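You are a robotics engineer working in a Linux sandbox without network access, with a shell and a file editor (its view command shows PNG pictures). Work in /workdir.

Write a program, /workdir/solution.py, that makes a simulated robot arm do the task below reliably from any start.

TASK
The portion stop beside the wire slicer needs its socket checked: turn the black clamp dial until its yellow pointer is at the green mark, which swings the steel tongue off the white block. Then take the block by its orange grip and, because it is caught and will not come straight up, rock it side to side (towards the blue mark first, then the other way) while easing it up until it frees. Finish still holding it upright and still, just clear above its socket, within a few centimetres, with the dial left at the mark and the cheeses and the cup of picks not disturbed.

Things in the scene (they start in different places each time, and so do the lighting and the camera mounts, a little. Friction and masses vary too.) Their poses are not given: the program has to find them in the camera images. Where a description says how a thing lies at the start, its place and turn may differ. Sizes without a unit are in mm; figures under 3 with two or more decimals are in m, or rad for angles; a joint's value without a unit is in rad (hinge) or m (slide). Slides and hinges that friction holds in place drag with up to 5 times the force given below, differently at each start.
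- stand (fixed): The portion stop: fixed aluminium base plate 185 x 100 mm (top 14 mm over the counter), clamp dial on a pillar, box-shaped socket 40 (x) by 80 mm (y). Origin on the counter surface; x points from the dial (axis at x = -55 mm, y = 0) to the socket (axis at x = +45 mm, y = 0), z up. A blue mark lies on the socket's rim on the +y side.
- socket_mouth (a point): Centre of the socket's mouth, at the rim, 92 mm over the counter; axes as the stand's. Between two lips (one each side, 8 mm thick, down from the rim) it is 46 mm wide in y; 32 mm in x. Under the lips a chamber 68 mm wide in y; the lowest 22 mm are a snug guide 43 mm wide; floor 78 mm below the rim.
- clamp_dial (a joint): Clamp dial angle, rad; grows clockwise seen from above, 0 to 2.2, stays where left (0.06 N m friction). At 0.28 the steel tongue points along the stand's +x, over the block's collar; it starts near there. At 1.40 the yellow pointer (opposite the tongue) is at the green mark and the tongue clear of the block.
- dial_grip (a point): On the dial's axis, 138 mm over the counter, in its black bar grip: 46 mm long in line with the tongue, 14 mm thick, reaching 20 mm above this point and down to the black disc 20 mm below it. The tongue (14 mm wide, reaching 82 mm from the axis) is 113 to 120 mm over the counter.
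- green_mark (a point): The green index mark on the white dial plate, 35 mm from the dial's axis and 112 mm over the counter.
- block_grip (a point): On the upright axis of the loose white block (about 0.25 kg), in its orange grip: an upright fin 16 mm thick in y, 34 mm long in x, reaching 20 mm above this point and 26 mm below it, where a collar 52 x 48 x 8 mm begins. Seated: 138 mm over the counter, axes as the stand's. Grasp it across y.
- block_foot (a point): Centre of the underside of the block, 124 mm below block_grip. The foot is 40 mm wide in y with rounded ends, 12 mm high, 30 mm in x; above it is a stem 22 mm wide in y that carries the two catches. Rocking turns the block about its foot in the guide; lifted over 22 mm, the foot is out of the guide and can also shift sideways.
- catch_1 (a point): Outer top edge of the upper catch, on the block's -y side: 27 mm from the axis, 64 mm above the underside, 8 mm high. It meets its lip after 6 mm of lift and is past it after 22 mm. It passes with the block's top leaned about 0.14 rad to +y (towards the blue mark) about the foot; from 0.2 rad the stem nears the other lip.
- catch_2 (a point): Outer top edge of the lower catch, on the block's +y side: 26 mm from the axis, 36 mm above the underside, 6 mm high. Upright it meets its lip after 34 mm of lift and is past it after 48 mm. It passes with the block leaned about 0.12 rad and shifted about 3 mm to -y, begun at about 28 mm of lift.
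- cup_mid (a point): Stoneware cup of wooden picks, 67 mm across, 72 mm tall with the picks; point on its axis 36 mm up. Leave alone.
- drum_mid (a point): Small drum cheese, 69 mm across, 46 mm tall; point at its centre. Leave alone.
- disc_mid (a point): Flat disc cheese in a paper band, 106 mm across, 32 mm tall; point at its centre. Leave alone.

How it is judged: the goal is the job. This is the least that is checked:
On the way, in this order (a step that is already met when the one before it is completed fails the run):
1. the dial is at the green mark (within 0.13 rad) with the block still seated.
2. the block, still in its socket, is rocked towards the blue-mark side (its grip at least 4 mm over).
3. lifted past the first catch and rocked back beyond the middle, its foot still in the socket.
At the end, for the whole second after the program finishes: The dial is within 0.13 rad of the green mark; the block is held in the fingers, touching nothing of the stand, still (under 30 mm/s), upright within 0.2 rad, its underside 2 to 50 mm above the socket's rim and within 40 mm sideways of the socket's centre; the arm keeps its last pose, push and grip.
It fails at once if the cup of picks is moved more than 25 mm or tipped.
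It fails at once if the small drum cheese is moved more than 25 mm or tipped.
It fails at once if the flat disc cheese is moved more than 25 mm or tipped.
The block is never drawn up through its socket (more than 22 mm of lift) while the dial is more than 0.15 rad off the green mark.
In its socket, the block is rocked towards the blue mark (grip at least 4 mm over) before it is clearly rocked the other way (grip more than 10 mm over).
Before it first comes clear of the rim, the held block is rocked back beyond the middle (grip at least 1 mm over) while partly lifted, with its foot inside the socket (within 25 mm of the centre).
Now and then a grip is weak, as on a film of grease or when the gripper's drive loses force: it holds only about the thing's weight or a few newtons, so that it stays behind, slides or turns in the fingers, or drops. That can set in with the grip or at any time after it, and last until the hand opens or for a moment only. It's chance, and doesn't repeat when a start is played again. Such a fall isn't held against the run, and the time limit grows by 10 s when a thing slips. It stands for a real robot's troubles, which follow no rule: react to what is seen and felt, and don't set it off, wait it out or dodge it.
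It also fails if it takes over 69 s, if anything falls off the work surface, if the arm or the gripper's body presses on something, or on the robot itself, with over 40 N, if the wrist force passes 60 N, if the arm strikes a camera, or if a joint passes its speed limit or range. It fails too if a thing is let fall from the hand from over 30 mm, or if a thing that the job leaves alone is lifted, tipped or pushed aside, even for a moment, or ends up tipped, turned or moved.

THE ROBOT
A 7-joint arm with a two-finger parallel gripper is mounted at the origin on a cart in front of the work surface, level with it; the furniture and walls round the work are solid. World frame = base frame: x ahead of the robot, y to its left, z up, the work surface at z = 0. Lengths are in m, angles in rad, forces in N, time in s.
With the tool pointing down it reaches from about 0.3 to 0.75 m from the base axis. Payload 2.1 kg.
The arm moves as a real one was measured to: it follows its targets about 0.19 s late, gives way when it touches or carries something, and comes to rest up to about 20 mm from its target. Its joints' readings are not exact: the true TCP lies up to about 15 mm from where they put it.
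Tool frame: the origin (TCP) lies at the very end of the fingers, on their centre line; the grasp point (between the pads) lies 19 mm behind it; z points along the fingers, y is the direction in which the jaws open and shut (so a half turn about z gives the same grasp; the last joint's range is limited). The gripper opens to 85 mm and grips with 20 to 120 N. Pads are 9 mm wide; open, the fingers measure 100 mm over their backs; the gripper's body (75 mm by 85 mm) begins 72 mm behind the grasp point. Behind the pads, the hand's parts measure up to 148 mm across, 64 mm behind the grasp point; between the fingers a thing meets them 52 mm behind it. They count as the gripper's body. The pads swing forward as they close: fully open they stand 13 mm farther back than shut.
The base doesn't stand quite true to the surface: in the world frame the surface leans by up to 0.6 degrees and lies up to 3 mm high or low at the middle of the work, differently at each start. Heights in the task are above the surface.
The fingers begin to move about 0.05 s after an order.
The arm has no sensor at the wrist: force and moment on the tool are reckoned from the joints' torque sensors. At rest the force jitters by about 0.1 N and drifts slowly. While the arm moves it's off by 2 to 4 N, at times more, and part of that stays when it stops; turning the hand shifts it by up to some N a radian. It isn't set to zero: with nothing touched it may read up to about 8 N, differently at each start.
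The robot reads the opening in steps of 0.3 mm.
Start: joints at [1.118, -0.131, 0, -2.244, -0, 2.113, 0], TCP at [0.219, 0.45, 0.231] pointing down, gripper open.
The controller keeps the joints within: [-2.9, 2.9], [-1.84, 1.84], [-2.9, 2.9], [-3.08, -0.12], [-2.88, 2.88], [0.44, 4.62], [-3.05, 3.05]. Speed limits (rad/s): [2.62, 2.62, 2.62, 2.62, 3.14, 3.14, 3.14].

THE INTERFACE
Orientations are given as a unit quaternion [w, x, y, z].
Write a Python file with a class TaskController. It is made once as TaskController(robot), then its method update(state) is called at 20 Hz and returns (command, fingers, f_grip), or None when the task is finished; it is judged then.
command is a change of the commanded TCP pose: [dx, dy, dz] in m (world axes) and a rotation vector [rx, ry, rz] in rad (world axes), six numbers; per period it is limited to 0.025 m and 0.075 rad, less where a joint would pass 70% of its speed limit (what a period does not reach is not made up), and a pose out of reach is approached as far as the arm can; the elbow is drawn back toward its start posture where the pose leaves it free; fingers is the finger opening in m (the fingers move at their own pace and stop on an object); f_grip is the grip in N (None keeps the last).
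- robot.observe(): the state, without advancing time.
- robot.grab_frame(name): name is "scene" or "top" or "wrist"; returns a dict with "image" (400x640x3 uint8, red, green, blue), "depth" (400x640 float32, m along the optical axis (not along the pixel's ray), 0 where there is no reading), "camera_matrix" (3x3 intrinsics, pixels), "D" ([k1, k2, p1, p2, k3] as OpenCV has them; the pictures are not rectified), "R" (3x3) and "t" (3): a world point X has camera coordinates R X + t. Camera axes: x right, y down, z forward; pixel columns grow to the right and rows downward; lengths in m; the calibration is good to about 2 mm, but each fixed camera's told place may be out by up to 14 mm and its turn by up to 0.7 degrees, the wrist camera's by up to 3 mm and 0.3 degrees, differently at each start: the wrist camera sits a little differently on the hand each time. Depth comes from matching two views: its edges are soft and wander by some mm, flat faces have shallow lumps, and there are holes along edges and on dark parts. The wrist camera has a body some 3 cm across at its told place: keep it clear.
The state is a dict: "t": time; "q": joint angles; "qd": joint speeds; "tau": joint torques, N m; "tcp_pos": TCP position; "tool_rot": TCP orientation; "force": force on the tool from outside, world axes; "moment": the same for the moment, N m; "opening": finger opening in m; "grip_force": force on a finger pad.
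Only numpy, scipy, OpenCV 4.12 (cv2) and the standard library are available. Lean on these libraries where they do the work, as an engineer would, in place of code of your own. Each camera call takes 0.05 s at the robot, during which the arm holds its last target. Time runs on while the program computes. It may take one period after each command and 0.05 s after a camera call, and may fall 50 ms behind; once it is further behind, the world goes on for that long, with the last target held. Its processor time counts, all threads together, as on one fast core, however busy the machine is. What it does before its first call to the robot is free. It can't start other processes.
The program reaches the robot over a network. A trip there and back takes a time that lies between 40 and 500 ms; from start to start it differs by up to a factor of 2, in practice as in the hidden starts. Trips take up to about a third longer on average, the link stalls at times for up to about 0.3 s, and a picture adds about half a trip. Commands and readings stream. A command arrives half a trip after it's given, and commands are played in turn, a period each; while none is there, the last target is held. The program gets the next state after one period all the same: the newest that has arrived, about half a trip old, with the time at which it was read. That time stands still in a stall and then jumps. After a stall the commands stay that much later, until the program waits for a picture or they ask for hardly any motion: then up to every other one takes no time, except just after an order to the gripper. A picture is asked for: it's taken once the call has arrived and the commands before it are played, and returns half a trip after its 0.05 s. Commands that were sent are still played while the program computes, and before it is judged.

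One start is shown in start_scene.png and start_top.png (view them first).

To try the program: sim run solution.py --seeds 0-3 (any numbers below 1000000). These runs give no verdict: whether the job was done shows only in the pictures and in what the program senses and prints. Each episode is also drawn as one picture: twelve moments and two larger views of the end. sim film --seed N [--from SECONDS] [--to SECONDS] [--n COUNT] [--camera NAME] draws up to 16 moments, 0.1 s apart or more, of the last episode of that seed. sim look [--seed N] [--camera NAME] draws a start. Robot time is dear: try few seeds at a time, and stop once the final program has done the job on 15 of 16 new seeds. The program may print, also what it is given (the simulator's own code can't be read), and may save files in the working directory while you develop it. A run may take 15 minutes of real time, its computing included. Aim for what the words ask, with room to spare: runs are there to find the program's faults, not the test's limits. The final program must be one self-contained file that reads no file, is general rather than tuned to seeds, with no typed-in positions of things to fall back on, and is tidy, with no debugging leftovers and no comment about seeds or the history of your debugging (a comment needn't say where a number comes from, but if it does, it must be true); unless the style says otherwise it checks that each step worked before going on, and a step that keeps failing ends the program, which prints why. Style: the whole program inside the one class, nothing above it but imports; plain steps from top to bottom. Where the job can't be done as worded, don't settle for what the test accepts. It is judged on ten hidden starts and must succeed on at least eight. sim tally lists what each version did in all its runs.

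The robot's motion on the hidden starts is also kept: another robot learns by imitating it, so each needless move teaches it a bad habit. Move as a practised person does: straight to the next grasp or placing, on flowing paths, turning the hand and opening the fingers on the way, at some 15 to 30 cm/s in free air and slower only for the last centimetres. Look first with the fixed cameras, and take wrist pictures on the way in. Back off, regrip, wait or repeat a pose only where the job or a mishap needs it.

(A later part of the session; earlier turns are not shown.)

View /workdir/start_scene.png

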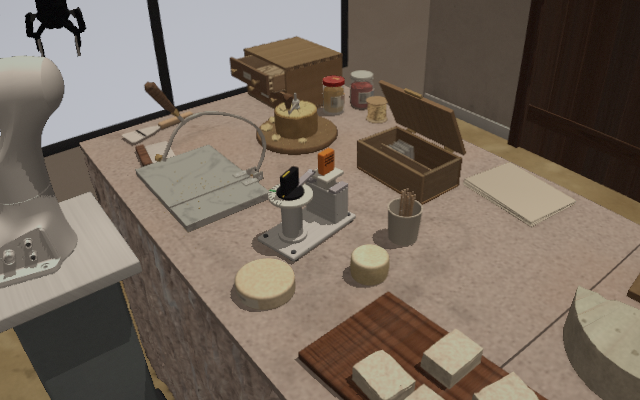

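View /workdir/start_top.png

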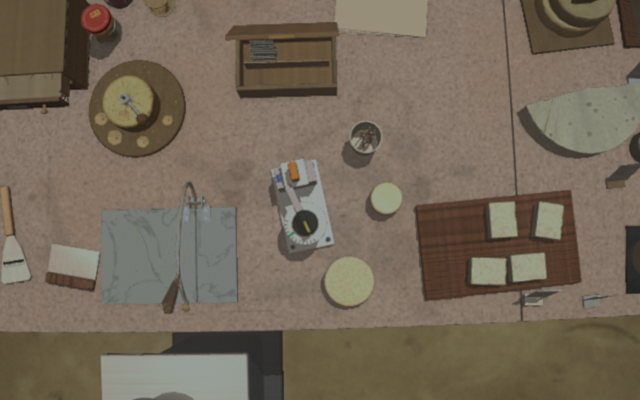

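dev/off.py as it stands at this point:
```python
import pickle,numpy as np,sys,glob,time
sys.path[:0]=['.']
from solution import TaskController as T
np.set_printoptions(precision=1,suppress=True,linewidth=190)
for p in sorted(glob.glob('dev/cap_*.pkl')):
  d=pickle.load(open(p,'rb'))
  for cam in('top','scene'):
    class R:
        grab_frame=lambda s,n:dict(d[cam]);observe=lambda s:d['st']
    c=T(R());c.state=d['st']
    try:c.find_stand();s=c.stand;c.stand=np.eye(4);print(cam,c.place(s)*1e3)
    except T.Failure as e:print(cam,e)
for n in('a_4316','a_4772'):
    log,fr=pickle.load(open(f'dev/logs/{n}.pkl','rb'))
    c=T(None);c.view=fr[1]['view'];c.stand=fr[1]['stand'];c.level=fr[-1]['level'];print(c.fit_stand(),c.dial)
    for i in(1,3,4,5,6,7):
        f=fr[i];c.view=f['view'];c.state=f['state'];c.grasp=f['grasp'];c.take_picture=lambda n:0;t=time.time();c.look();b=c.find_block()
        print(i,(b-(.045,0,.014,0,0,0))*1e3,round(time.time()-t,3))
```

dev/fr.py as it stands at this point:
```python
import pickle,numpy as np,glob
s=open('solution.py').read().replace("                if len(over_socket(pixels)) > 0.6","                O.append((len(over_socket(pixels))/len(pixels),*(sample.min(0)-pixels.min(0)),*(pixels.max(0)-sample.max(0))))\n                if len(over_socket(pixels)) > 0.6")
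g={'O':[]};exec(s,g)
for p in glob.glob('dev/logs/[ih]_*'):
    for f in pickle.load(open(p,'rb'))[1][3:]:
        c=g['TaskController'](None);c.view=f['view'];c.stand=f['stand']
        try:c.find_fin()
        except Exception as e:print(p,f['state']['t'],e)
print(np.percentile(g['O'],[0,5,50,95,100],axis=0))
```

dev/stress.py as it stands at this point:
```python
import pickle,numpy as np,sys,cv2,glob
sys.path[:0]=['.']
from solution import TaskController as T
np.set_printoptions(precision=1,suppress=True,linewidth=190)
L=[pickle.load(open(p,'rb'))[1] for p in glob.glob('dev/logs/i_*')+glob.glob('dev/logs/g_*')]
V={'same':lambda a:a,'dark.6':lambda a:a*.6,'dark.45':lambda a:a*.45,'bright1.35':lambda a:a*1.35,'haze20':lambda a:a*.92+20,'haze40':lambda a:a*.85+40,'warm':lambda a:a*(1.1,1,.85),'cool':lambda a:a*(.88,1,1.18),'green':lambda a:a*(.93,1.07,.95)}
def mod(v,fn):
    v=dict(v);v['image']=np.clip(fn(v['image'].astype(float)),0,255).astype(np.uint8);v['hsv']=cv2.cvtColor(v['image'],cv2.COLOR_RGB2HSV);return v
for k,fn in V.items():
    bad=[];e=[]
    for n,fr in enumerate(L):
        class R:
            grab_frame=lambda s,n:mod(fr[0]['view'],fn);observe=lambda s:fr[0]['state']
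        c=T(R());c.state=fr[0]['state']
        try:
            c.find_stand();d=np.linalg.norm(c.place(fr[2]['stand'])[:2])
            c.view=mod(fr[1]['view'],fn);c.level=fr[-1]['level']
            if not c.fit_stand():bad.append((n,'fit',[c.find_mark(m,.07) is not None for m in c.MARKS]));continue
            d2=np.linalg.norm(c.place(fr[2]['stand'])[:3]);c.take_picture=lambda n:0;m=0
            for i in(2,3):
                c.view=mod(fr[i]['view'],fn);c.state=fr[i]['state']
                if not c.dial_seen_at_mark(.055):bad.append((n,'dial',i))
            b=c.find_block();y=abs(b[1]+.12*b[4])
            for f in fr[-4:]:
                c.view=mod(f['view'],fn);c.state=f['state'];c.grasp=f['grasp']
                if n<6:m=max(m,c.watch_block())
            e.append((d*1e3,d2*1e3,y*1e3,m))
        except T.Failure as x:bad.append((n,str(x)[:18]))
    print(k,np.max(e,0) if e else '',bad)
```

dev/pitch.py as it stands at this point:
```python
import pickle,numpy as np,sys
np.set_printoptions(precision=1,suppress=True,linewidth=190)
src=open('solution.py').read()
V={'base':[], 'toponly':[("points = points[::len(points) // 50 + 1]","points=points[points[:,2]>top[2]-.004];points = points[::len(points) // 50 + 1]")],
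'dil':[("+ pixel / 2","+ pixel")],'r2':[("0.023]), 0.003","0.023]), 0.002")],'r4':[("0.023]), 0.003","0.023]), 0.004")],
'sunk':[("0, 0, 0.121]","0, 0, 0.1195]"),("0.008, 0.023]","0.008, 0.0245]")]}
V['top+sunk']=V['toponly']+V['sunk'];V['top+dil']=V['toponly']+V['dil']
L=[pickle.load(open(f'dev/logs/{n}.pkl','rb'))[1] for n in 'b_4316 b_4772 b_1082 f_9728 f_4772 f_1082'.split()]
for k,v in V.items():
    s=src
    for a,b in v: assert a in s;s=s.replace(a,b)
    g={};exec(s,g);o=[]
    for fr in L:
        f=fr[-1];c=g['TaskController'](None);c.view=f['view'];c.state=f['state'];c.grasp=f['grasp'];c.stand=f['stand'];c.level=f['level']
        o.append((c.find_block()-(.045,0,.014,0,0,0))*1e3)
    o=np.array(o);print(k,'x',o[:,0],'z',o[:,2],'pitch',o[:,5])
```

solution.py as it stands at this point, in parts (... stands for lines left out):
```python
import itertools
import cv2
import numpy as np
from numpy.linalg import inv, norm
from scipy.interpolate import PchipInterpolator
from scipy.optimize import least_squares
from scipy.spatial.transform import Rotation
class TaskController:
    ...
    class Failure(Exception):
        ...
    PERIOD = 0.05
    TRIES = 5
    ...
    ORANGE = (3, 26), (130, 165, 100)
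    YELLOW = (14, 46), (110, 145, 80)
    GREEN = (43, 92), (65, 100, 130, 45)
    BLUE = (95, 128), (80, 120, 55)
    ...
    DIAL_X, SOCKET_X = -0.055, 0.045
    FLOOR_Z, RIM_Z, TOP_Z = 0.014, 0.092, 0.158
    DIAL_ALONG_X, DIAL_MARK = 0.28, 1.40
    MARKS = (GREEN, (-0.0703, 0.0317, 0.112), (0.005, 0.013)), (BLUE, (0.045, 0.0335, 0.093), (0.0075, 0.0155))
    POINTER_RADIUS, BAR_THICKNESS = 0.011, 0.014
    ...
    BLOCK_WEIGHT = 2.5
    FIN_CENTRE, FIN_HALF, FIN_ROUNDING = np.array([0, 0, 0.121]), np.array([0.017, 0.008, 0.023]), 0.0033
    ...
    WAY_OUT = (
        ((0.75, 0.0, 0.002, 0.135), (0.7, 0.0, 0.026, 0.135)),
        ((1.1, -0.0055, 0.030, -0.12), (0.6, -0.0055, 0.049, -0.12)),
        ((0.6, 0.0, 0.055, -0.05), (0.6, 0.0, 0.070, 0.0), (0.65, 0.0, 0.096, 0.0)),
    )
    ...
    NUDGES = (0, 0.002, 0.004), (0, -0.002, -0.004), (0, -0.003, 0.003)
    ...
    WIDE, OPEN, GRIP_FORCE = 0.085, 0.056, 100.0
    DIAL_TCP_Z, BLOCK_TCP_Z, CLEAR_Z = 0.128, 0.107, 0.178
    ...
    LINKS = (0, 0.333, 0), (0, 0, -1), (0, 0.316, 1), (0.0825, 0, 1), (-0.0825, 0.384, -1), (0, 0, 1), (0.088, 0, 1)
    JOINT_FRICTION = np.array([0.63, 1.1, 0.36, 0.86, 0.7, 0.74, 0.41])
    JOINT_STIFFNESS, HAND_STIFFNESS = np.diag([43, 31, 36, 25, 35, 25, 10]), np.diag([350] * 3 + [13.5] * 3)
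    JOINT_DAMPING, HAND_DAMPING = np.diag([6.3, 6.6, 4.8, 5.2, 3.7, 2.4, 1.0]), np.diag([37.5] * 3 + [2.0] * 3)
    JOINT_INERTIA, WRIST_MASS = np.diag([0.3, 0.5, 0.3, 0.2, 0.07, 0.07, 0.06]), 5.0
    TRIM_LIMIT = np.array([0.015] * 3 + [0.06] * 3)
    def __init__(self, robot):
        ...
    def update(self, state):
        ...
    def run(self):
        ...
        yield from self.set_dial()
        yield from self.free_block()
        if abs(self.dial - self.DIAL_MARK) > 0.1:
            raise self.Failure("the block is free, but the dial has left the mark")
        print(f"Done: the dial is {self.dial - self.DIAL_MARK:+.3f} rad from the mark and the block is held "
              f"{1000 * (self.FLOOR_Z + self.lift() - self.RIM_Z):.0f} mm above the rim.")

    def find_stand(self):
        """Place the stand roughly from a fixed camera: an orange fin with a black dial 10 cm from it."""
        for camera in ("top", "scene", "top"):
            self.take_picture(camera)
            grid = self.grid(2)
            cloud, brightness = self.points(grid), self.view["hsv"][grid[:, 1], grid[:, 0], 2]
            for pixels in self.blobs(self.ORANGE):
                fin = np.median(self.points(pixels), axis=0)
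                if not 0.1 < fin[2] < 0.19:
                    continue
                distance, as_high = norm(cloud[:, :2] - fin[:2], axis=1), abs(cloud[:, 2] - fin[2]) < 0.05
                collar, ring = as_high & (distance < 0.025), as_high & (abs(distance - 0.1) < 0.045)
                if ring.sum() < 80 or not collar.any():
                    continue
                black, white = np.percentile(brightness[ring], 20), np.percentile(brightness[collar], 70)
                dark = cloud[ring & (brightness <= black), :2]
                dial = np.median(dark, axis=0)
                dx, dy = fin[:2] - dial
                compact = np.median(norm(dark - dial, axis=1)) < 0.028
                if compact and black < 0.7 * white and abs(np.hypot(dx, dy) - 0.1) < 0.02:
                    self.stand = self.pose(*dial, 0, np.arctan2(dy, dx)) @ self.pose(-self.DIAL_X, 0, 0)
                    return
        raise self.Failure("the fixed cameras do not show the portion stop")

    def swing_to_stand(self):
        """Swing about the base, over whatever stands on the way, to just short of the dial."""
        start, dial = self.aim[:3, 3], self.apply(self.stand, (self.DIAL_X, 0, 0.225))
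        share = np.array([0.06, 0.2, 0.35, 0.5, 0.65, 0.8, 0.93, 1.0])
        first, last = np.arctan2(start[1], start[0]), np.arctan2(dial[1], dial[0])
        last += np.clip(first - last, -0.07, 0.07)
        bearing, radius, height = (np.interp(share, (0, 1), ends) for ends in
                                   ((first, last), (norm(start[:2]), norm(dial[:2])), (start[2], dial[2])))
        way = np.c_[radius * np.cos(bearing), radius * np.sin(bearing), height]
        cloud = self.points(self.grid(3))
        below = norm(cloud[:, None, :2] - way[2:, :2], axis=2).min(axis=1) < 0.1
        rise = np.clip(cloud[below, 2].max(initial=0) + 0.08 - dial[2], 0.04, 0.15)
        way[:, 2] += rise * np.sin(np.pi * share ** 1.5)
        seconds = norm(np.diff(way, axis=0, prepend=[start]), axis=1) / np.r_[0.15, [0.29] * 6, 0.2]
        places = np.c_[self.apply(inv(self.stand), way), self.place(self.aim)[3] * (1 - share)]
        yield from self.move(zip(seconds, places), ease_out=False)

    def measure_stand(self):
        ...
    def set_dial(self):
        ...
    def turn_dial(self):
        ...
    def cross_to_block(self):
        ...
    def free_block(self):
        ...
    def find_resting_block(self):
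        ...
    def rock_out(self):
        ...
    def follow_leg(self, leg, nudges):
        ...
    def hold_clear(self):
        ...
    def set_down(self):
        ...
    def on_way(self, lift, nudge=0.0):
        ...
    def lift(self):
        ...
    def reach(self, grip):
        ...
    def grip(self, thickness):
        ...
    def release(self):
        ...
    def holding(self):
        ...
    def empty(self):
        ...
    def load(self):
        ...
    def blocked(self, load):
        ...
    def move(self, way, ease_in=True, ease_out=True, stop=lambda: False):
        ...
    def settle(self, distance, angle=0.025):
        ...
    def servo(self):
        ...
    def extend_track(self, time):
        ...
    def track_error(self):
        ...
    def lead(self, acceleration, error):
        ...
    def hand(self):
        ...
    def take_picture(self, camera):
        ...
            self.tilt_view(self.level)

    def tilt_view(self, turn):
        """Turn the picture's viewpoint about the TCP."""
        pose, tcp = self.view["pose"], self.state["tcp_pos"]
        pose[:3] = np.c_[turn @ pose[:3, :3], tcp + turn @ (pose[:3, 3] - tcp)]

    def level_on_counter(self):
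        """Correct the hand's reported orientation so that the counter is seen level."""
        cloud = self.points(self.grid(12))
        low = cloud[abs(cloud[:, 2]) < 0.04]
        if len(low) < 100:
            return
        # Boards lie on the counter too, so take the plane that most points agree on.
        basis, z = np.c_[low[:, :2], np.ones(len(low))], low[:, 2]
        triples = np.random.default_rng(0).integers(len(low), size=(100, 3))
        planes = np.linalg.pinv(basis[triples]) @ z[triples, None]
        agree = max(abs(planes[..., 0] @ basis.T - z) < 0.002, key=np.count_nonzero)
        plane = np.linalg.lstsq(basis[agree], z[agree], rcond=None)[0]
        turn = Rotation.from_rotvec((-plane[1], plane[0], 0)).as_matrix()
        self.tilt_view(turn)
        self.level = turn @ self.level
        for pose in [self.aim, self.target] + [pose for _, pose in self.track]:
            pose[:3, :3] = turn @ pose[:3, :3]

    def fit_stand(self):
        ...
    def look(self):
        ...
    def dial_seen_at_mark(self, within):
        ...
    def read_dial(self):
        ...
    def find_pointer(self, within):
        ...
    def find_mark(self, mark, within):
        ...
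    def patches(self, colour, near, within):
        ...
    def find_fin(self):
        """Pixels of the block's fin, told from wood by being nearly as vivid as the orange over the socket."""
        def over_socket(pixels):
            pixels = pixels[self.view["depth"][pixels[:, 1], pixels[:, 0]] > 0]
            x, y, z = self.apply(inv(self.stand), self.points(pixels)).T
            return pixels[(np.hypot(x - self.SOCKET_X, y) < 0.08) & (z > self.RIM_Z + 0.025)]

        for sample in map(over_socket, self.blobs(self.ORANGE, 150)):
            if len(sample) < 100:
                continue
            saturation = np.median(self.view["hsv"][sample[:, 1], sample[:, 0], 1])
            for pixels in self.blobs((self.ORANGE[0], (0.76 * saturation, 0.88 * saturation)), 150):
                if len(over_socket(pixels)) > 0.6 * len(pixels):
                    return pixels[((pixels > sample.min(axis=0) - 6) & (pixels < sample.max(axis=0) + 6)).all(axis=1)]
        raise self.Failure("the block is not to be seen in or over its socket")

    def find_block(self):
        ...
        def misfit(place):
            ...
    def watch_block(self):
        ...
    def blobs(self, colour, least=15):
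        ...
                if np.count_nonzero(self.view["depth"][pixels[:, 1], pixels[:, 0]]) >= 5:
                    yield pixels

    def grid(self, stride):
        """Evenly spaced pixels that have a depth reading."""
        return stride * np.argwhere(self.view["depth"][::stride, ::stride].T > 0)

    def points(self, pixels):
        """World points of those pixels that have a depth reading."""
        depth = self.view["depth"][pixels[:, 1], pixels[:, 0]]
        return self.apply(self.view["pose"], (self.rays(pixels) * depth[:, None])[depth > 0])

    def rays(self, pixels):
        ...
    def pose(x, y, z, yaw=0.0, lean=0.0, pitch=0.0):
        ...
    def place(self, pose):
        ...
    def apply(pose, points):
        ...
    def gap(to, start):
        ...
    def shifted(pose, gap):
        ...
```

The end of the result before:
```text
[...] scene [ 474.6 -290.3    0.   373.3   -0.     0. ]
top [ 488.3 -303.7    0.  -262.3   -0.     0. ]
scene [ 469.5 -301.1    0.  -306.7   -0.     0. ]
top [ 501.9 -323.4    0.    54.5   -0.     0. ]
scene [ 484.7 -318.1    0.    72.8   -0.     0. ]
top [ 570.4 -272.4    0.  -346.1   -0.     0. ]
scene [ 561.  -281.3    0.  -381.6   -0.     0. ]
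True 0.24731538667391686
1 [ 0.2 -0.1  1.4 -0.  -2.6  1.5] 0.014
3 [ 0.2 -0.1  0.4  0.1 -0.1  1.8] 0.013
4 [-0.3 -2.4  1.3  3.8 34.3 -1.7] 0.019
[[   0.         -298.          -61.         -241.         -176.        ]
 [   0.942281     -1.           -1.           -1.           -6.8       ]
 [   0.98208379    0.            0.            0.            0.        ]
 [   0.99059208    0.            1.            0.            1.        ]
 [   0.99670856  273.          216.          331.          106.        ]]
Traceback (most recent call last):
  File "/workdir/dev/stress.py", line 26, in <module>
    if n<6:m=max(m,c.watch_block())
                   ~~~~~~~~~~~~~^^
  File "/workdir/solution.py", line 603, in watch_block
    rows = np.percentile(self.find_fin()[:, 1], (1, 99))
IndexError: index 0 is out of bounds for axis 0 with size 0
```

```bash
cd /workdir; python3 - <<'E'
s=open('solution.py').read()
def between(a,b,new):
    global s
    i=s.index(a);j=s.index(b,i);s=s[:i]+new+s[j:]
between("    def find_stand(self):","    def swing_to_stand",'''    def find_stand(self):
        """Place the stand roughly from a fixed camera."""
        for camera in ("top", "scene", "top"):
            self.take_picture(camera)
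            _, stand = max(self.likely_stands(), key=lambda found: found[0], default=(0, None))
            if stand is not None:
                self.stand = stand
                return
        raise self.Failure("the fixed cameras do not show the portion stop")

''')
s=s.replace("    def level_on_counter(self):",'''    def likely_stands(self):
        """(score, pose) for each small, vivid orange thing on a pale collar with a black dial 10 cm from it."""
        grid = self.grid(2)
        cloud = self.points(grid)
        raised = cloud[:, 2] > 0.06
        cloud, brightness = cloud[raised], self.shades(grid[raised])[:, 2]
        for pixels in self.blobs(self.ORANGE, 30):
            _, saturation, value = np.percentile(self.shades(pixels[::len(pixels) // 200 + 1]), 70, axis=0)
            if np.ptp(pixels, axis=0).max() > 45 or saturation * value < 60 * 255:
                continue
            fin = np.median(self.points(pixels), axis=0)
            distance, as_high = norm(cloud[:, :2] - fin[:2], axis=1), abs(cloud[:, 2] - fin[2]) < 0.05
            collar, ring = as_high & (distance < 0.025), as_high & (abs(distance - 0.1) < 0.045)
            if not 0.1 < fin[2] < 0.19 or ring.sum() < 80 or not collar.any():
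                continue
            black, white = np.percentile(brightness[ring], 20), np.percentile(brightness[collar], 60)
            dark = cloud[ring & (brightness <= black), :2]
            dial = np.median(dark, axis=0)
            dx, dy = fin[:2] - dial
            compact = np.median(norm(dark - dial, axis=1)) < 0.028
            if compact and black < 0.7 * white and abs(np.hypot(dx, dy) - 0.1) < 0.02:
                yield (saturation * value * (white - black),
                       self.pose(*dial, 0, np.arctan2(dy, dx)) @ self.pose(-self.DIAL_X, 0, 0))

    def level_on_counter(self):''').replace("saturation * value < 60 * 255","saturation * value < 40 * 255")
between("        for sample in map(over_socket","        raise self.Failure(\"the block is not to be",'''        hue, saturation, value = self.shades(over_socket(self.grid(3))).T
        (first, last), _ = self.ORANGE
        vivid = saturation[np.argsort(saturation * value * (hue >= first) * (hue <= last))[-60:]]
        for pixels in self.blobs(((first, last), np.median(np.r_[vivid, 255]) * np.array([0.76, 0.88])), 150):
            if len(over_socket(pixels)) > 0.8 * len(pixels):
                return pixels
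''')
s=s.replace("    def points(self, pixels):",'''    def shades(self, pixels):
        return self.view["hsv"][pixels[:, 1], pixels[:, 0]].astype(int)

    def points(self, pixels):''')
open('solution.py','w').write(s)
E
python3 dev/stress.py; python3 dev/off.py | head -12; sed -i 's/                if len(over_socket(pixels)) > 0.6/            if len(over_socket(pixels)) > 0.8/g; s/"                O.append.*sample.max(0))))/"            O.append(len(over_socket(pixels))\/len(pixels))/' dev/fr.py; echo "print(np.sort(g['O'])[:20].round(2))" >> dev/fr.py; python3 dev/fr.py
python3 - <<'E'
import pickle,time,glob,sys
sys.path[:0]=['/workdir']
from solution import TaskController as T
for p in glob.glob('/workdir/dev/logs/[ig]_*'):
    c=T(None);c.view=pickle.load(open(p,'rb'))[1][0]['view'];t=time.process_time();r=[(int(a/1e4),b[:2,3].round(2).tolist()) for a,b in c.likely_stands()];print(round(time.process_time()-t,3),r)
E
```

```text
same [31.7  0.1  0.7  2. ] []
dark.6 [30.3  0.1  0.9  2. ] []
dark.45 [30.5  0.1  0.7  2. ] [(4, 'the fixed cameras '), (6, 'fit', [True, False])]
bright1.35 [31.7  0.2  0.7  5. ] []
haze20 [31.6  0.2  0.8  5.5] []
haze40 [31.7  0.2  0.9  3. ] []
warm [31.5  0.2  0.7  2. ] []
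cool [31.6  0.2  0.9  6. ] [(6, 'dial', 3)]
green [31.4  0.1  0.7  2. ] []
top [ 473.8 -259.4    0.   301.9   -0.     0. ]
scene [ 474.6 -290.3    0.   373.3   -0.     0. ]
top [ 488.2 -303.8    0.  -263.8   -0.     0. ]
scene [ 469.5 -301.1    0.  -306.2   -0.     0. ]
top [ 501.9 -323.4    0.    53.9   -0.     0. ]
scene [ 484.7 -318.1    0.    72.8   -0.     0. ]
top [ 570.4 -272.5    0.  -347.2   -0.     0. ]
scene [ 561.  -281.3    0.  -382.7   -0.     0. ]
True 0.24731538667391686
1 [ 0.2 -0.1  1.4 -0.  -2.6  1.5] 0.017
3 [ 0.3 -0.1  0.2  0.1 -0.2  2.2] 0.016
4 [-0.2 -2.5  1.3  3.9 34.4 -1.5] 0.023
[0.         0.95679753 0.98283499 0.99131052 0.99670856]
[0.   0.   0.94 0.95 0.96 0.96 0.96 0.96 0.97 0.97 0.97 0.97 0.97 0.97
 0.97 0.97 0.97 0.97 0.97 0.98]
0.04 [(499, [0.5, -0.32]), (504, [0.5, -0.32]), (496, [0.5, -0.32])]
0.042 [(313, [0.58, -0.3]), (316, [0.58, -0.3]), (311, [0.58, -0.3])]
0.038 [(492, [0.47, -0.26]), (495, [0.47, -0.26]), (489, [0.47, -0.26])]
0.04 [(496, [0.49, -0.31]), (497, [0.49, -0.31]), (496, [0.49, -0.31])]
0.043 [(150, [0.83, 0.16]), (296, [0.53, -0.25]), (292, [0.53, -0.25]), (295, [0.53, -0.25])]
0.031 [(355, [0.54, -0.28]), (359, [0.54, -0.28]), (350, [0.54, -0.28])]
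0.038 [(297, [0.47, -0.29]), (300, [0.47, -0.29]), (291, [0.47, -0.29])]
0.044 [(574, [0.57, -0.27]), (574, [0.57, -0.27]), (571, [0.57, -0.27])]
0.033 [(176, [0.5, -0.29]), (180, [0.5, -0.29])]
0.036 [(313, [0.44, -0.25]), (310, [0.44, -0.25]), (311, [0.44, -0.25])]
```

```bash
cd /workdir; cat > dev/rows.py <<'E'
exec(open('dev/stress.py').read().split('for k,fn in V')[0])
ims=[]
for k,fn in V.items():
    for n,fr in enumerate(L[:6]):
        R=[];I=[]
        for f in fr[-4:-1]:
            c=T(None);c.view=mod(f['view'],fn);c.stand=f['stand'];p=c.find_fin();R.append(np.percentile(p[:,1],(1,99)))
            m=np.zeros((400,640),np.uint8);m[p[:,1],p[:,0]]=1;im=c.view['image'].copy();cv2.drawContours(im,cv2.findContours(m,0,1)[0],-1,(0,255,0));I.append(cv2.resize(im[200:370,250:330],None,fx=3,fy=3,interpolation=0))
        if np.ptp(R,axis=0).max()>2.5:print(k,n,np.array(R).ravel());ims.append(np.hstack(I))
if ims:
  if len(ims)%2:ims.append(ims[0]*0)
  cv2.imwrite('dev/b.png',np.vstack([np.hstack(ims[i:i+2]) for i in range(0,min(6,len(ims)),2)])[...,::-1])
E
python3 dev/rows.py
```

View /workdir/dev/b.png

```text
bright1.35 0 [220. 315. 219. 318. 219. 316.]
haze20 0 [226.5 315.  232.  317.  229.  316. ]
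haze40 2 [219. 312. 221. 312. 218. 311.]
cool 0 [248. 315. 243. 317. 237. 316.]
```

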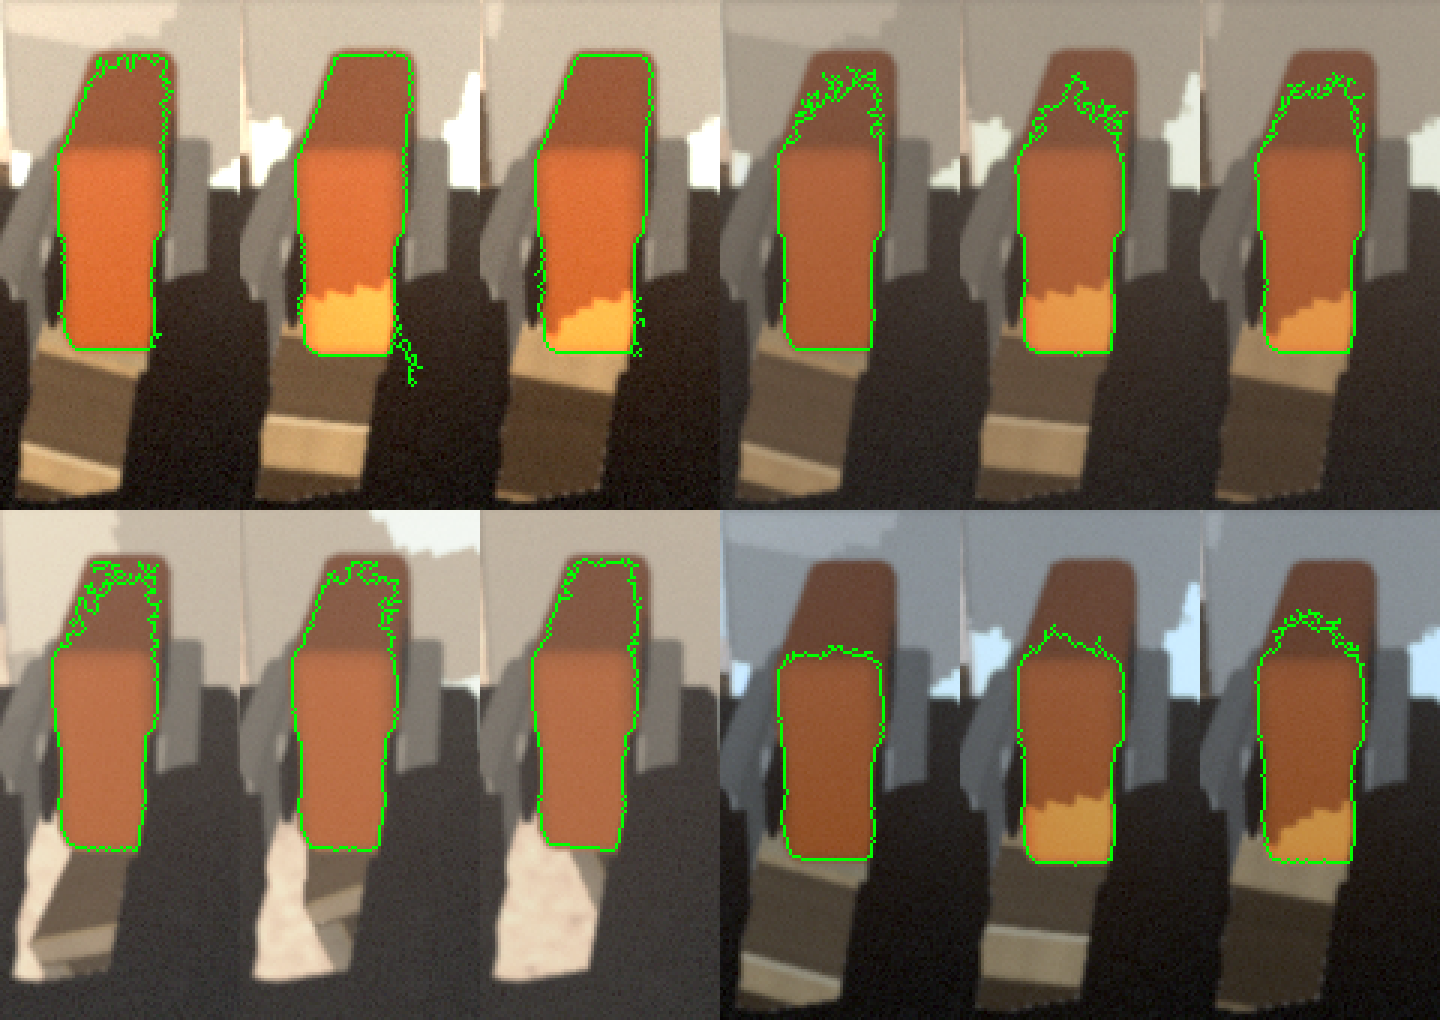

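```bash
cd /workdir; python3 - <<'E'
s=open('solution.py').read()
a='''            if len(over_socket(pixels)) > 0.8 * len(pixels):
                return pixels
        raise self.Failure("the block is not to be seen in or over its socket")
'''
assert a in s
s=s.replace(a,'''            if len(over_socket(pixels)) > 0.8 * len(pixels):
                return self.add_near_face(pixels)
        raise self.Failure("the block is not to be seen in or over its socket")

    def add_near_face(self, pixels):
        """Complete the fin's pixels with its shaded near face, which is duller but has the pale collar behind it."""
        (first, last), _ = self.ORANGE
        (u, v), hsv = pixels.T, self.view["hsv"]
        rows = slice(max(v.min() - 40, 0), int(np.percentile(v, 25)) + 1)
        columns = slice(max(u.min() - 10, 0), u.max() + 10)
        cut = (np.percentile(hsv[rows, columns, 1], 30) + np.median(hsv[v, u, 1])) / 2
        mask = np.zeros(hsv.shape[:2], np.uint8)
        mask[rows, columns] = cv2.inRange(hsv[rows, columns], (first, int(cut), 40), (last, 255, 255))
        mask[v, u] = 255
        labels = cv2.connectedComponents(cv2.morphologyEx(mask, cv2.MORPH_OPEN, np.ones((3, 3))))[1]
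        return np.argwhere(labels.T == 1 + np.bincount(labels[v, u], minlength=2)[1:].argmax())
''')
open('solution.py','w').write(s)
E
python3 dev/stress.py; python3 dev/rows.py; sed -i "s/^for k,v in V.items/V={'base':[],'r3':[('0.0033','0.003')]}\n&/" dev/pitch.py; python3 dev/pitch.py;  python3 dev/off.py | tail -14
```

```text
same [31.7  0.1  0.7  2. ] []
dark.6 [30.3  0.1  0.7  2. ] []
dark.45 [30.5  0.1  0.7 25. ] [(4, 'the fixed cameras '), (6, 'fit', [True, False])]
bright1.35 [31.7  0.2  0.7  2. ] []
haze20 [31.6  0.2  0.7  2. ] []
haze40 [31.7  0.2  0.9  2. ] []
warm [31.5  0.2  0.7  2. ] []
cool [31.6  0.2  0.8  2. ] [(6, 'dial', 3)]
green [31.4  0.1  0.6  2. ] []
dark.45 3 [221. 319. 246. 319. 250. 320.]
base x [-2.4 -0.3 -1.  -1.3  1.5 -0.5] z [96.9 96.6 96.9 97.  96.1 97.1] pitch [ 15.6   3.2   3.3   8.4 -17.1  -7.8]
r3 x [-1.   1.1  0.5  0.1  2.9  0.9] z [96.7 96.5 96.8 96.8 96.  97.1] pitch [  4.1  -8.6  -9.2  -3.4 -28.2 -19.5]
True 0.24731538667391686
1 [ 0.2 -0.   1.2 -0.1 -3.5  1.5] 0.016
3 [ 0.2 -0.1  0.1 -0.  -0.6  2.1] 0.017
4 [-0.3 -2.5  1.1  3.8 34.4 -1.6] 0.022
5 [  0.6  -2.8  26.1  13.  140.4  16.4] 0.015
6 [   0.5    2.2   49.3   20.7 -128.3   11.5] 0.019
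7 [ 0.1  7.4 59.3 21.3  0.7  1. ] 0.019
True 0.18137714178853476
1 [-0.1  0.1  0.7 -0.  -9.2 -0.8] 0.015
3 [ 0.  -0.1 -0.2 -0.2 -4.2  0.3] 0.016
4 [ 0.1 -3.6  1.  10.2 23.2 -0. ] 0.037
5 [  2.    0.5  31.   20.4 149.9  13.2] 0.015
6 [   2.3    2.    54.3   31.1 -126.    17.9] 0.018
7 [-10.8   2.7  96.2  22.    9.1  40.8] 0.015
```

```bash
cd /workdir; awk 'length>120{print FNR}' solution.py; sim run solution.py --seeds 100-107
```

```text
seed 100: ran (17.18 s)
  peaks (forces smoothed over 0.04 s; joint_speed as a share of its limit): {'wrist_N': 7.28, 'joint_speed': 0.41}
  printed:
    Done: the dial is +0.016 rad from the mark and the block is held 18 mm above the rim.
seed 101: ran (19.96 s)
  peaks (forces smoothed over 0.04 s; joint_speed as a share of its limit): {'wrist_N': 8.48, 'joint_speed': 0.39}
  printed:
    The grip on the block has weakened or slipped.
    The block needs a new grip.
    Done: the dial is -0.001 rad from the mark and the block is held 19 mm above the rim.
seed 102: ran (20.5 s)
  peaks (forces smoothed over 0.04 s; joint_speed as a share of its limit): {'wrist_N': 7.28, 'joint_speed': 0.4}
  printed:
    The grip on the block has weakened or slipped.
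    The block needs a new grip.
    Done: the dial is -0.002 rad from the mark and the block is held 18 mm above the rim.
seed 103: ran (16.41 s)
  peaks (forces smoothed over 0.04 s; joint_speed as a share of its limit): {'wrist_N': 10.8, 'joint_speed': 0.37}
  printed:
    Done: the dial is -0.005 rad from the mark and the block is held 19 mm above the rim.
seed 104: ran (16.39 s)
  peaks (forces smoothed over 0.04 s; joint_speed as a share of its limit): {'wrist_N': 8.36, 'joint_speed': 0.41}
  printed:
    Done: the dial is +0.018 rad from the mark and the block is held 18 mm above the rim.
seed 105: ran (17.32 s)
  peaks (forces smoothed over 0.04 s; joint_speed as a share of its limit): {'wrist_N': 8.56, 'joint_speed': 0.38}
  printed:
    Done: the dial is -0.012 rad from the mark and the block is held 19 mm above the rim.
seed 106: ran (17.71 s)
  peaks (forces smoothed over 0.04 s; joint_speed as a share of its limit): {'wrist_N': 10.38, 'joint_speed': 0.41}
  printed:
    The grip on the block has weakened or slipped.
    The block needs a new grip.
    Done: the dial is +0.017 rad from the mark and the block is held 18 mm above the rim.
seed 107: ran (17.52 s)
  peaks (forces smoothed over 0.04 s; joint_speed as a share of its limit): {'wrist_N': 9.44, 'joint_speed': 0.37}
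  printed:
    Done: the dial is +0.011 rad from the mark and the block is held 18 mm above the rim.
seed 100 drawn, picture: /workdir/pics/film_38_100.png
seed 101 drawn, picture: /workdir/pics/film_38_101.png
seed 102 drawn, picture: /workdir/pics/film_38_102.png
seed 103 drawn, picture: /workdir/pics/film_38_103.png
seed 104 drawn, picture: /workdir/pics/film_38_104.png
seed 105 drawn, picture: /workdir/pics/film_38_105.png
seed 106 drawn, picture: /workdir/pics/film_38_106.png
seed 107 drawn, picture: /workdir/pics/film_38_107.png
8 run
```

View /workdir/pics/film_38_102.png

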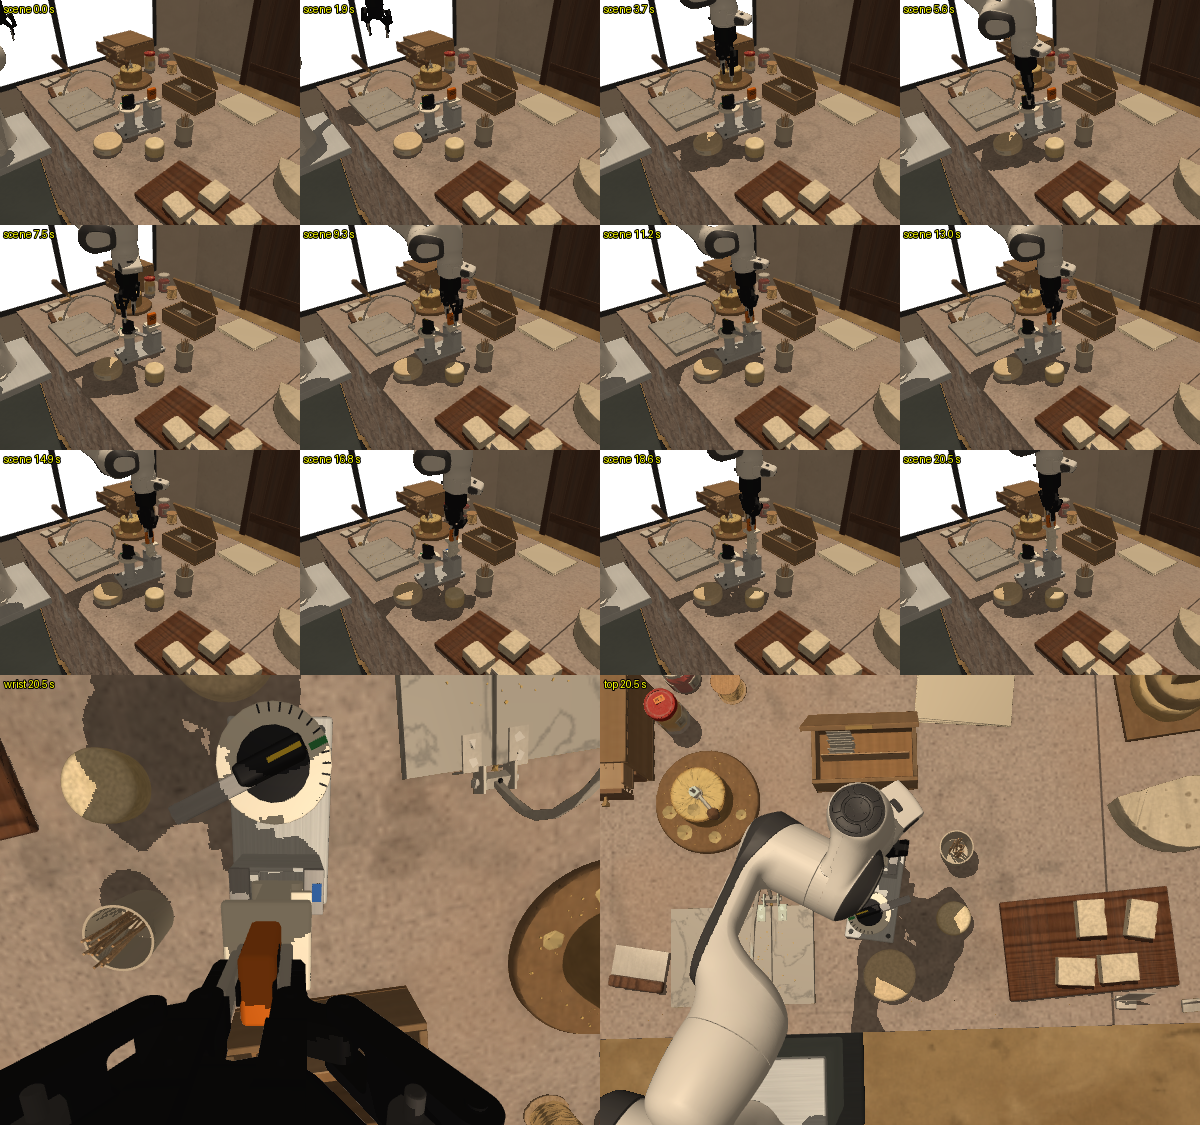

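```bash
cd /workdir; sim run solution.py --seeds 108-115 | grep -v "drawn\|printed"; python3 - <<'E'
import cv2,glob,numpy as np
T=[]
for s in range(100,116):
    im=cv2.imread(glob.glob(f'pics/film_*_{s}.png')[0])
    a=cv2.resize(im[490:640,980:1110],(286,330),interpolation=cv2.INTER_CUBIC);b=cv2.resize(im[690:1060,195:345],(134,330));t=np.hstack([a,b]);cv2.putText(t,str(s),(3,18),0,.6,(0,255,255),2);T.append(t)
cv2.imwrite('dev/b.png',np.vstack([np.hstack(T[i:i+4]) for i in range(0,16,4)]))
E
sim film --seed 102 --from 10 --to 13.3 --n 12 --camera wrist; sim film --seed 101 --from 9.6 --to 12.9 --n 12 --camera wrist; sim tally
```

View /workdir/dev/b.png

```text
seed 108: ran (15.99 s)
  peaks (forces smoothed over 0.04 s; joint_speed as a share of its limit): {'wrist_N': 8.31, 'joint_speed': 0.42}
    Done: the dial is -0.006 rad from the mark and the block is held 18 mm above the rim.
seed 109: ran (17.33 s)
  peaks (forces smoothed over 0.04 s; joint_speed as a share of its limit): {'wrist_N': 9.87, 'joint_speed': 0.42}
    Done: the dial is +0.009 rad from the mark and the block is held 18 mm above the rim.
seed 110: ran (17.85 s)
  peaks (forces smoothed over 0.04 s; joint_speed as a share of its limit): {'wrist_N': 6.94, 'joint_speed': 0.39}
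    Done: the dial is +0.017 rad from the mark and the block is held 18 mm above the rim.
seed 111: ran (29.14 s, 0.23 s of it while the program computed)
  peaks (forces smoothed over 0.04 s; joint_speed as a share of its limit): {'wrist_N': 5.08, 'joint_speed': 0.39}
    The grip on the block has weakened or slipped.
    The block needs a new grip.
    The grip on the block has weakened or slipped.
    The block needs a new grip.
    The grip on the block has weakened or slipped.
    The block needs a new grip.
    Done: the dial is -0.015 rad from the mark and the block is held 18 mm above the rim.
seed 112: ran (16.35 s)
  peaks (forces smoothed over 0.04 s; joint_speed as a share of its limit): {'wrist_N': 7.37, 'joint_speed': 0.43}
    Done: the dial is -0.002 rad from the mark and the block is held 18 mm above the rim.
seed 113: ran (17.02 s)
  peaks (forces smoothed over 0.04 s; joint_speed as a share of its limit): {'wrist_N': 9.92, 'joint_speed': 0.38}
    Done: the dial is +0.005 rad from the mark and the block is held 18 mm above the rim.
seed 114: ran (17.19 s)
  peaks (forces smoothed over 0.04 s; joint_speed as a share of its limit): {'wrist_N': 10.4, 'joint_speed': 0.39}
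    Done: the dial is -0.004 rad from the mark and the block is held 19 mm above the rim.
seed 115: ran (21.63 s)
  peaks (forces smoothed over 0.04 s; joint_speed as a share of its limit): {'wrist_N': 4.32, 'joint_speed': 0.37}
    The grip on the block has weakened or slipped.
    The block needs a new grip.
    The grip on the block has weakened or slipped.
    The block needs a new grip.
    Done: the dial is -0.017 rad from the mark and the block is held 19 mm above the rim.
8 run
picture: /workdir/pics/part_2_102.png
picture: /workdir/pics/part_3_101.png
version 1, dev/cap.py: 4 runs, on seeds 0-3; peak wrist force 0 N, highest fall 0 mm, largest shift of a thing to be left alone 0 mm
version 2, dev/ex1.py: 2 runs, on seeds 0-1; peak wrist force 1 N, highest fall 0 mm, largest shift of a thing to be left alone 0 mm
version 3, dev/logged.py: 2 runs, on seeds 0-1; peak wrist force 29 N, highest fall 0 mm, largest shift of a thing to be left alone 0 mm
version 4, dev/logged.py: 4 runs, on seeds 0-3; peak wrist force 9 N, highest fall 0 mm, largest shift of a thing to be left alone 0 mm
version 5, dev/logged.py: 4 runs, on seeds 0-3; peak wrist force 14 N, highest fall 1 mm, largest shift of a thing to be left alone 0 mm
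version 6, dev/logged.py: 4 runs, on seeds 0-3; peak wrist force 51 N, highest fall 78 mm, largest shift of a thing to be left alone 0 mm
version 7, dev/logged.py: 4 runs, on seeds 0-3; peak wrist force 29 N, highest fall 27 mm, largest shift of a thing to be left alone 0 mm
version 8, dev/logged.py: 6 runs, on seeds 4-9; peak wrist force 10 N, highest fall 0 mm, largest shift of a thing to be left alone 0 mm
version 9, solution.py as it stands: 16 runs, on seeds 100-115; peak wrist force 11 N, highest fall 0 mm, largest shift of a thing to be left alone 0 mm
```

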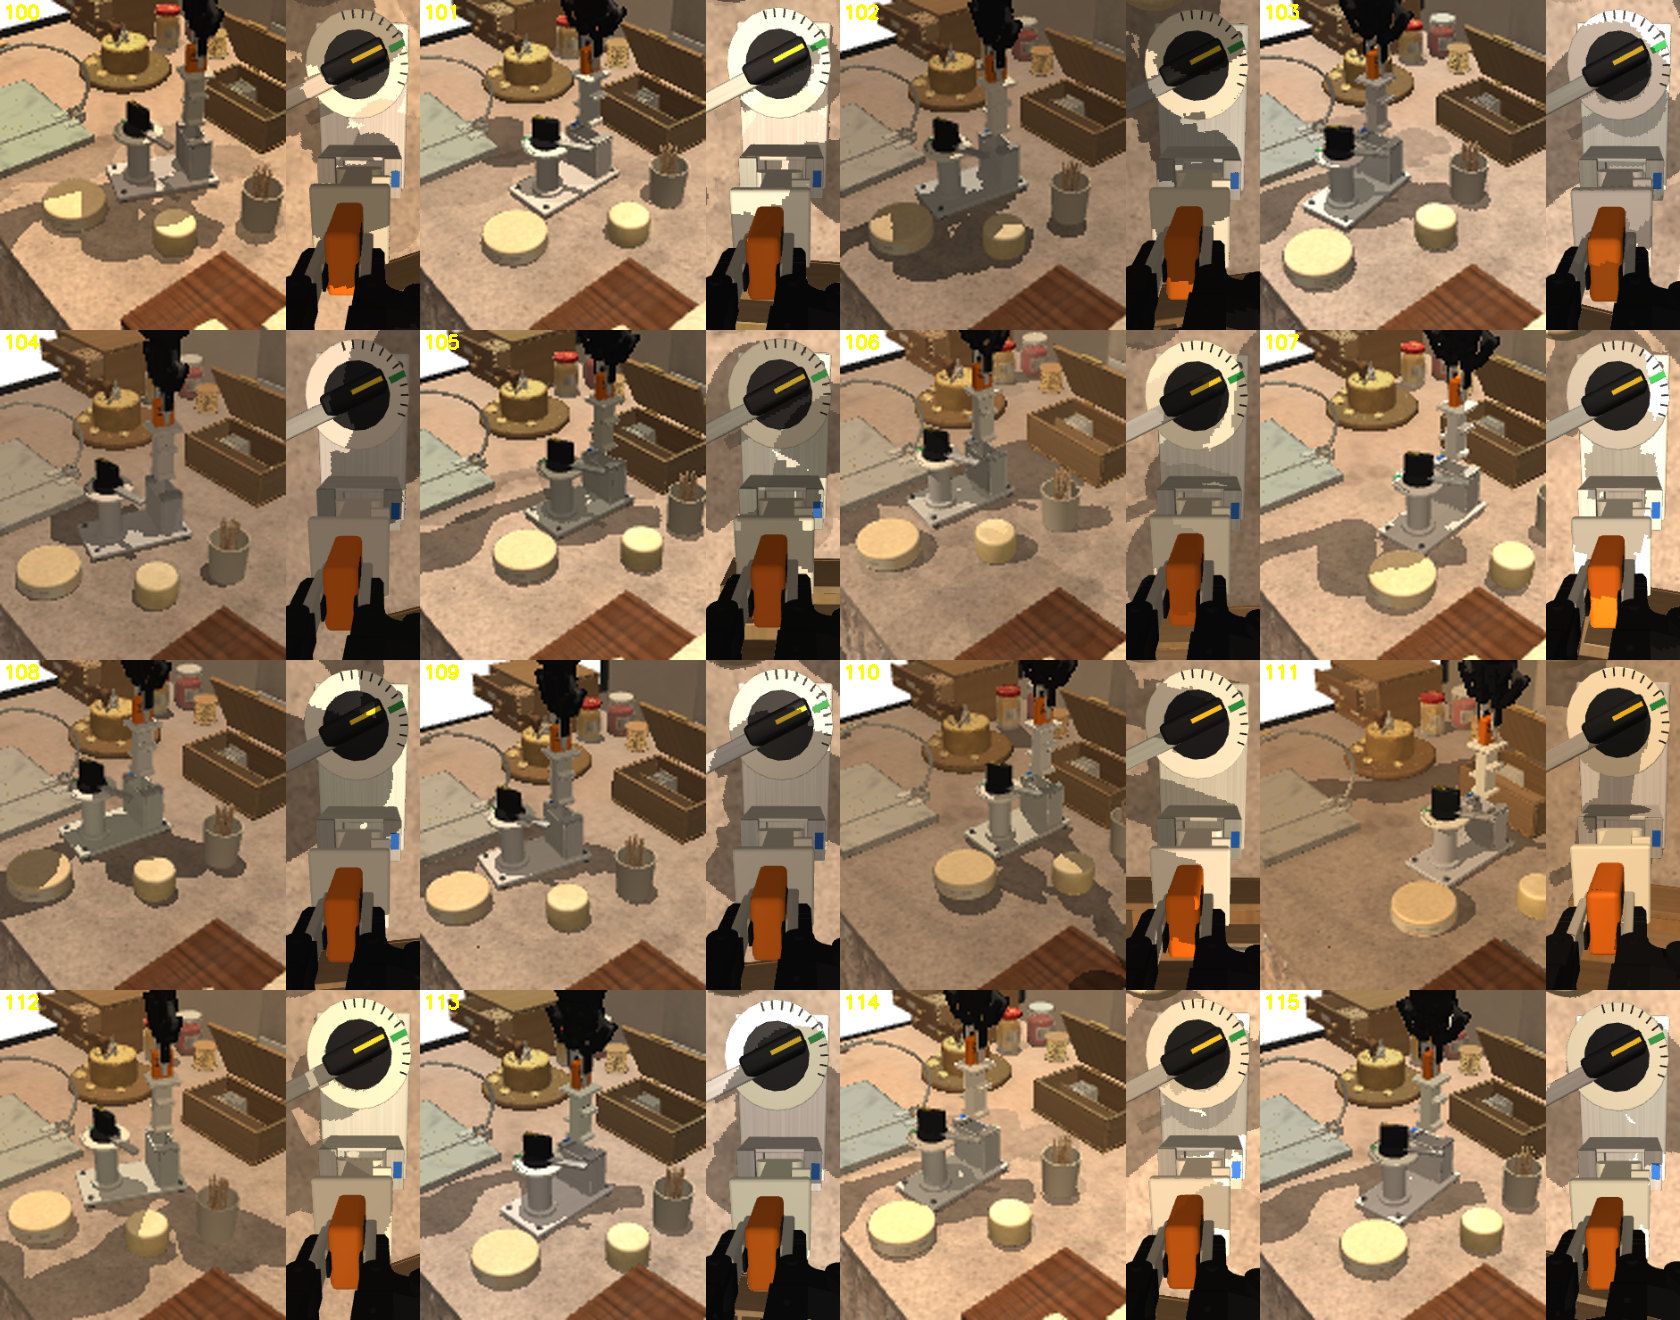

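```bash
cd /workdir; sim film --seed 111 --from 10 --to 23.5 --n 16 --camera wrist; cp $(ls -t pics/part_*_111.png | head -1) dev/c.png
```

View /workdir/dev/c.png

View /workdir/pics/part_2_102.png

```text
picture: /workdir/pics/part_4_111.png
```

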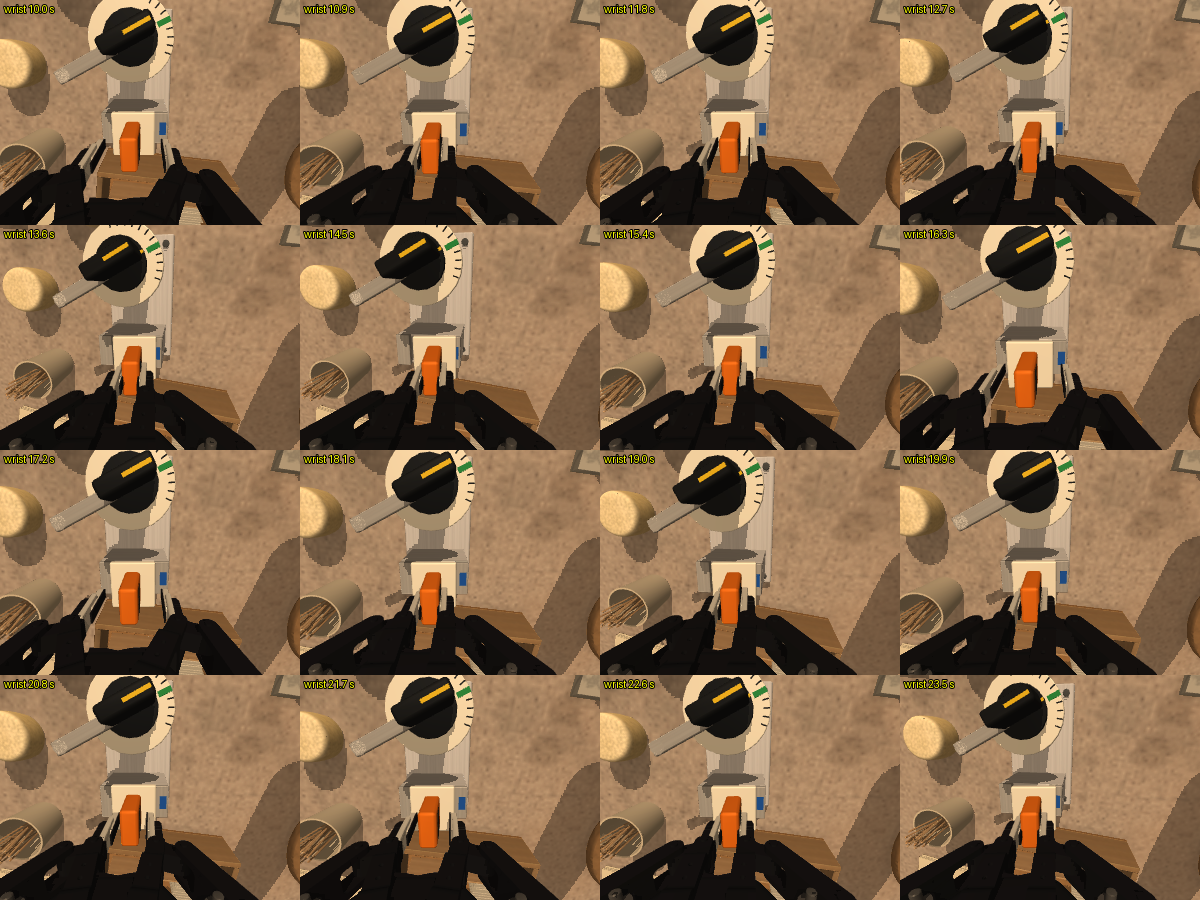

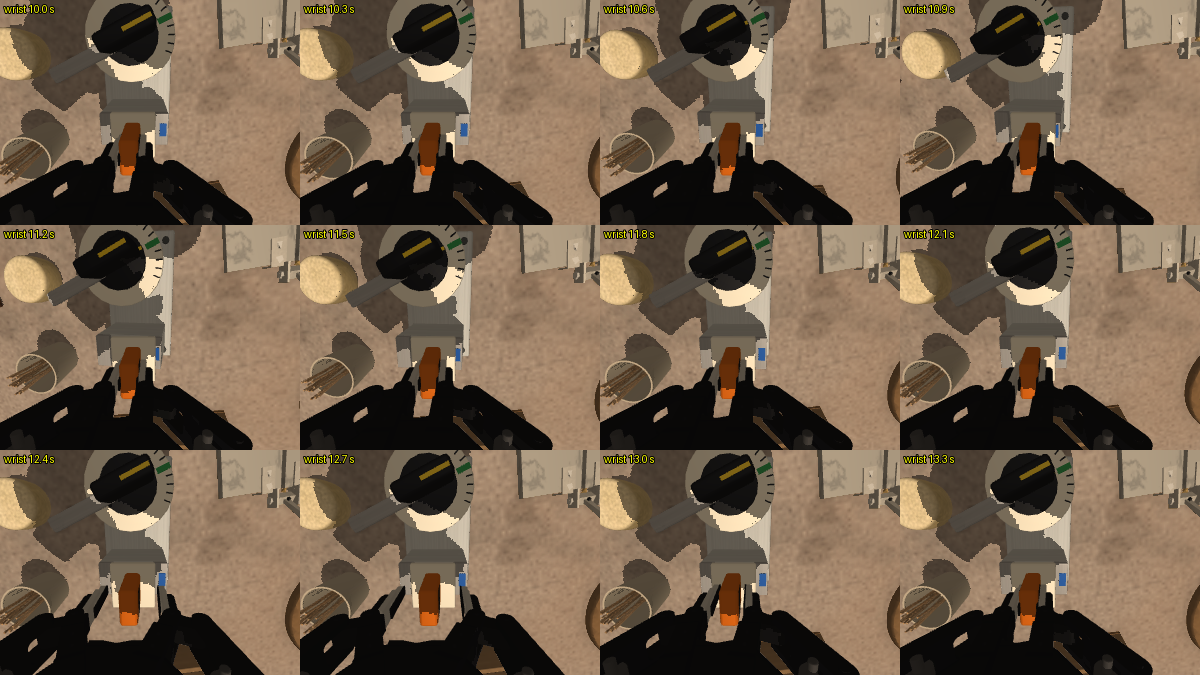

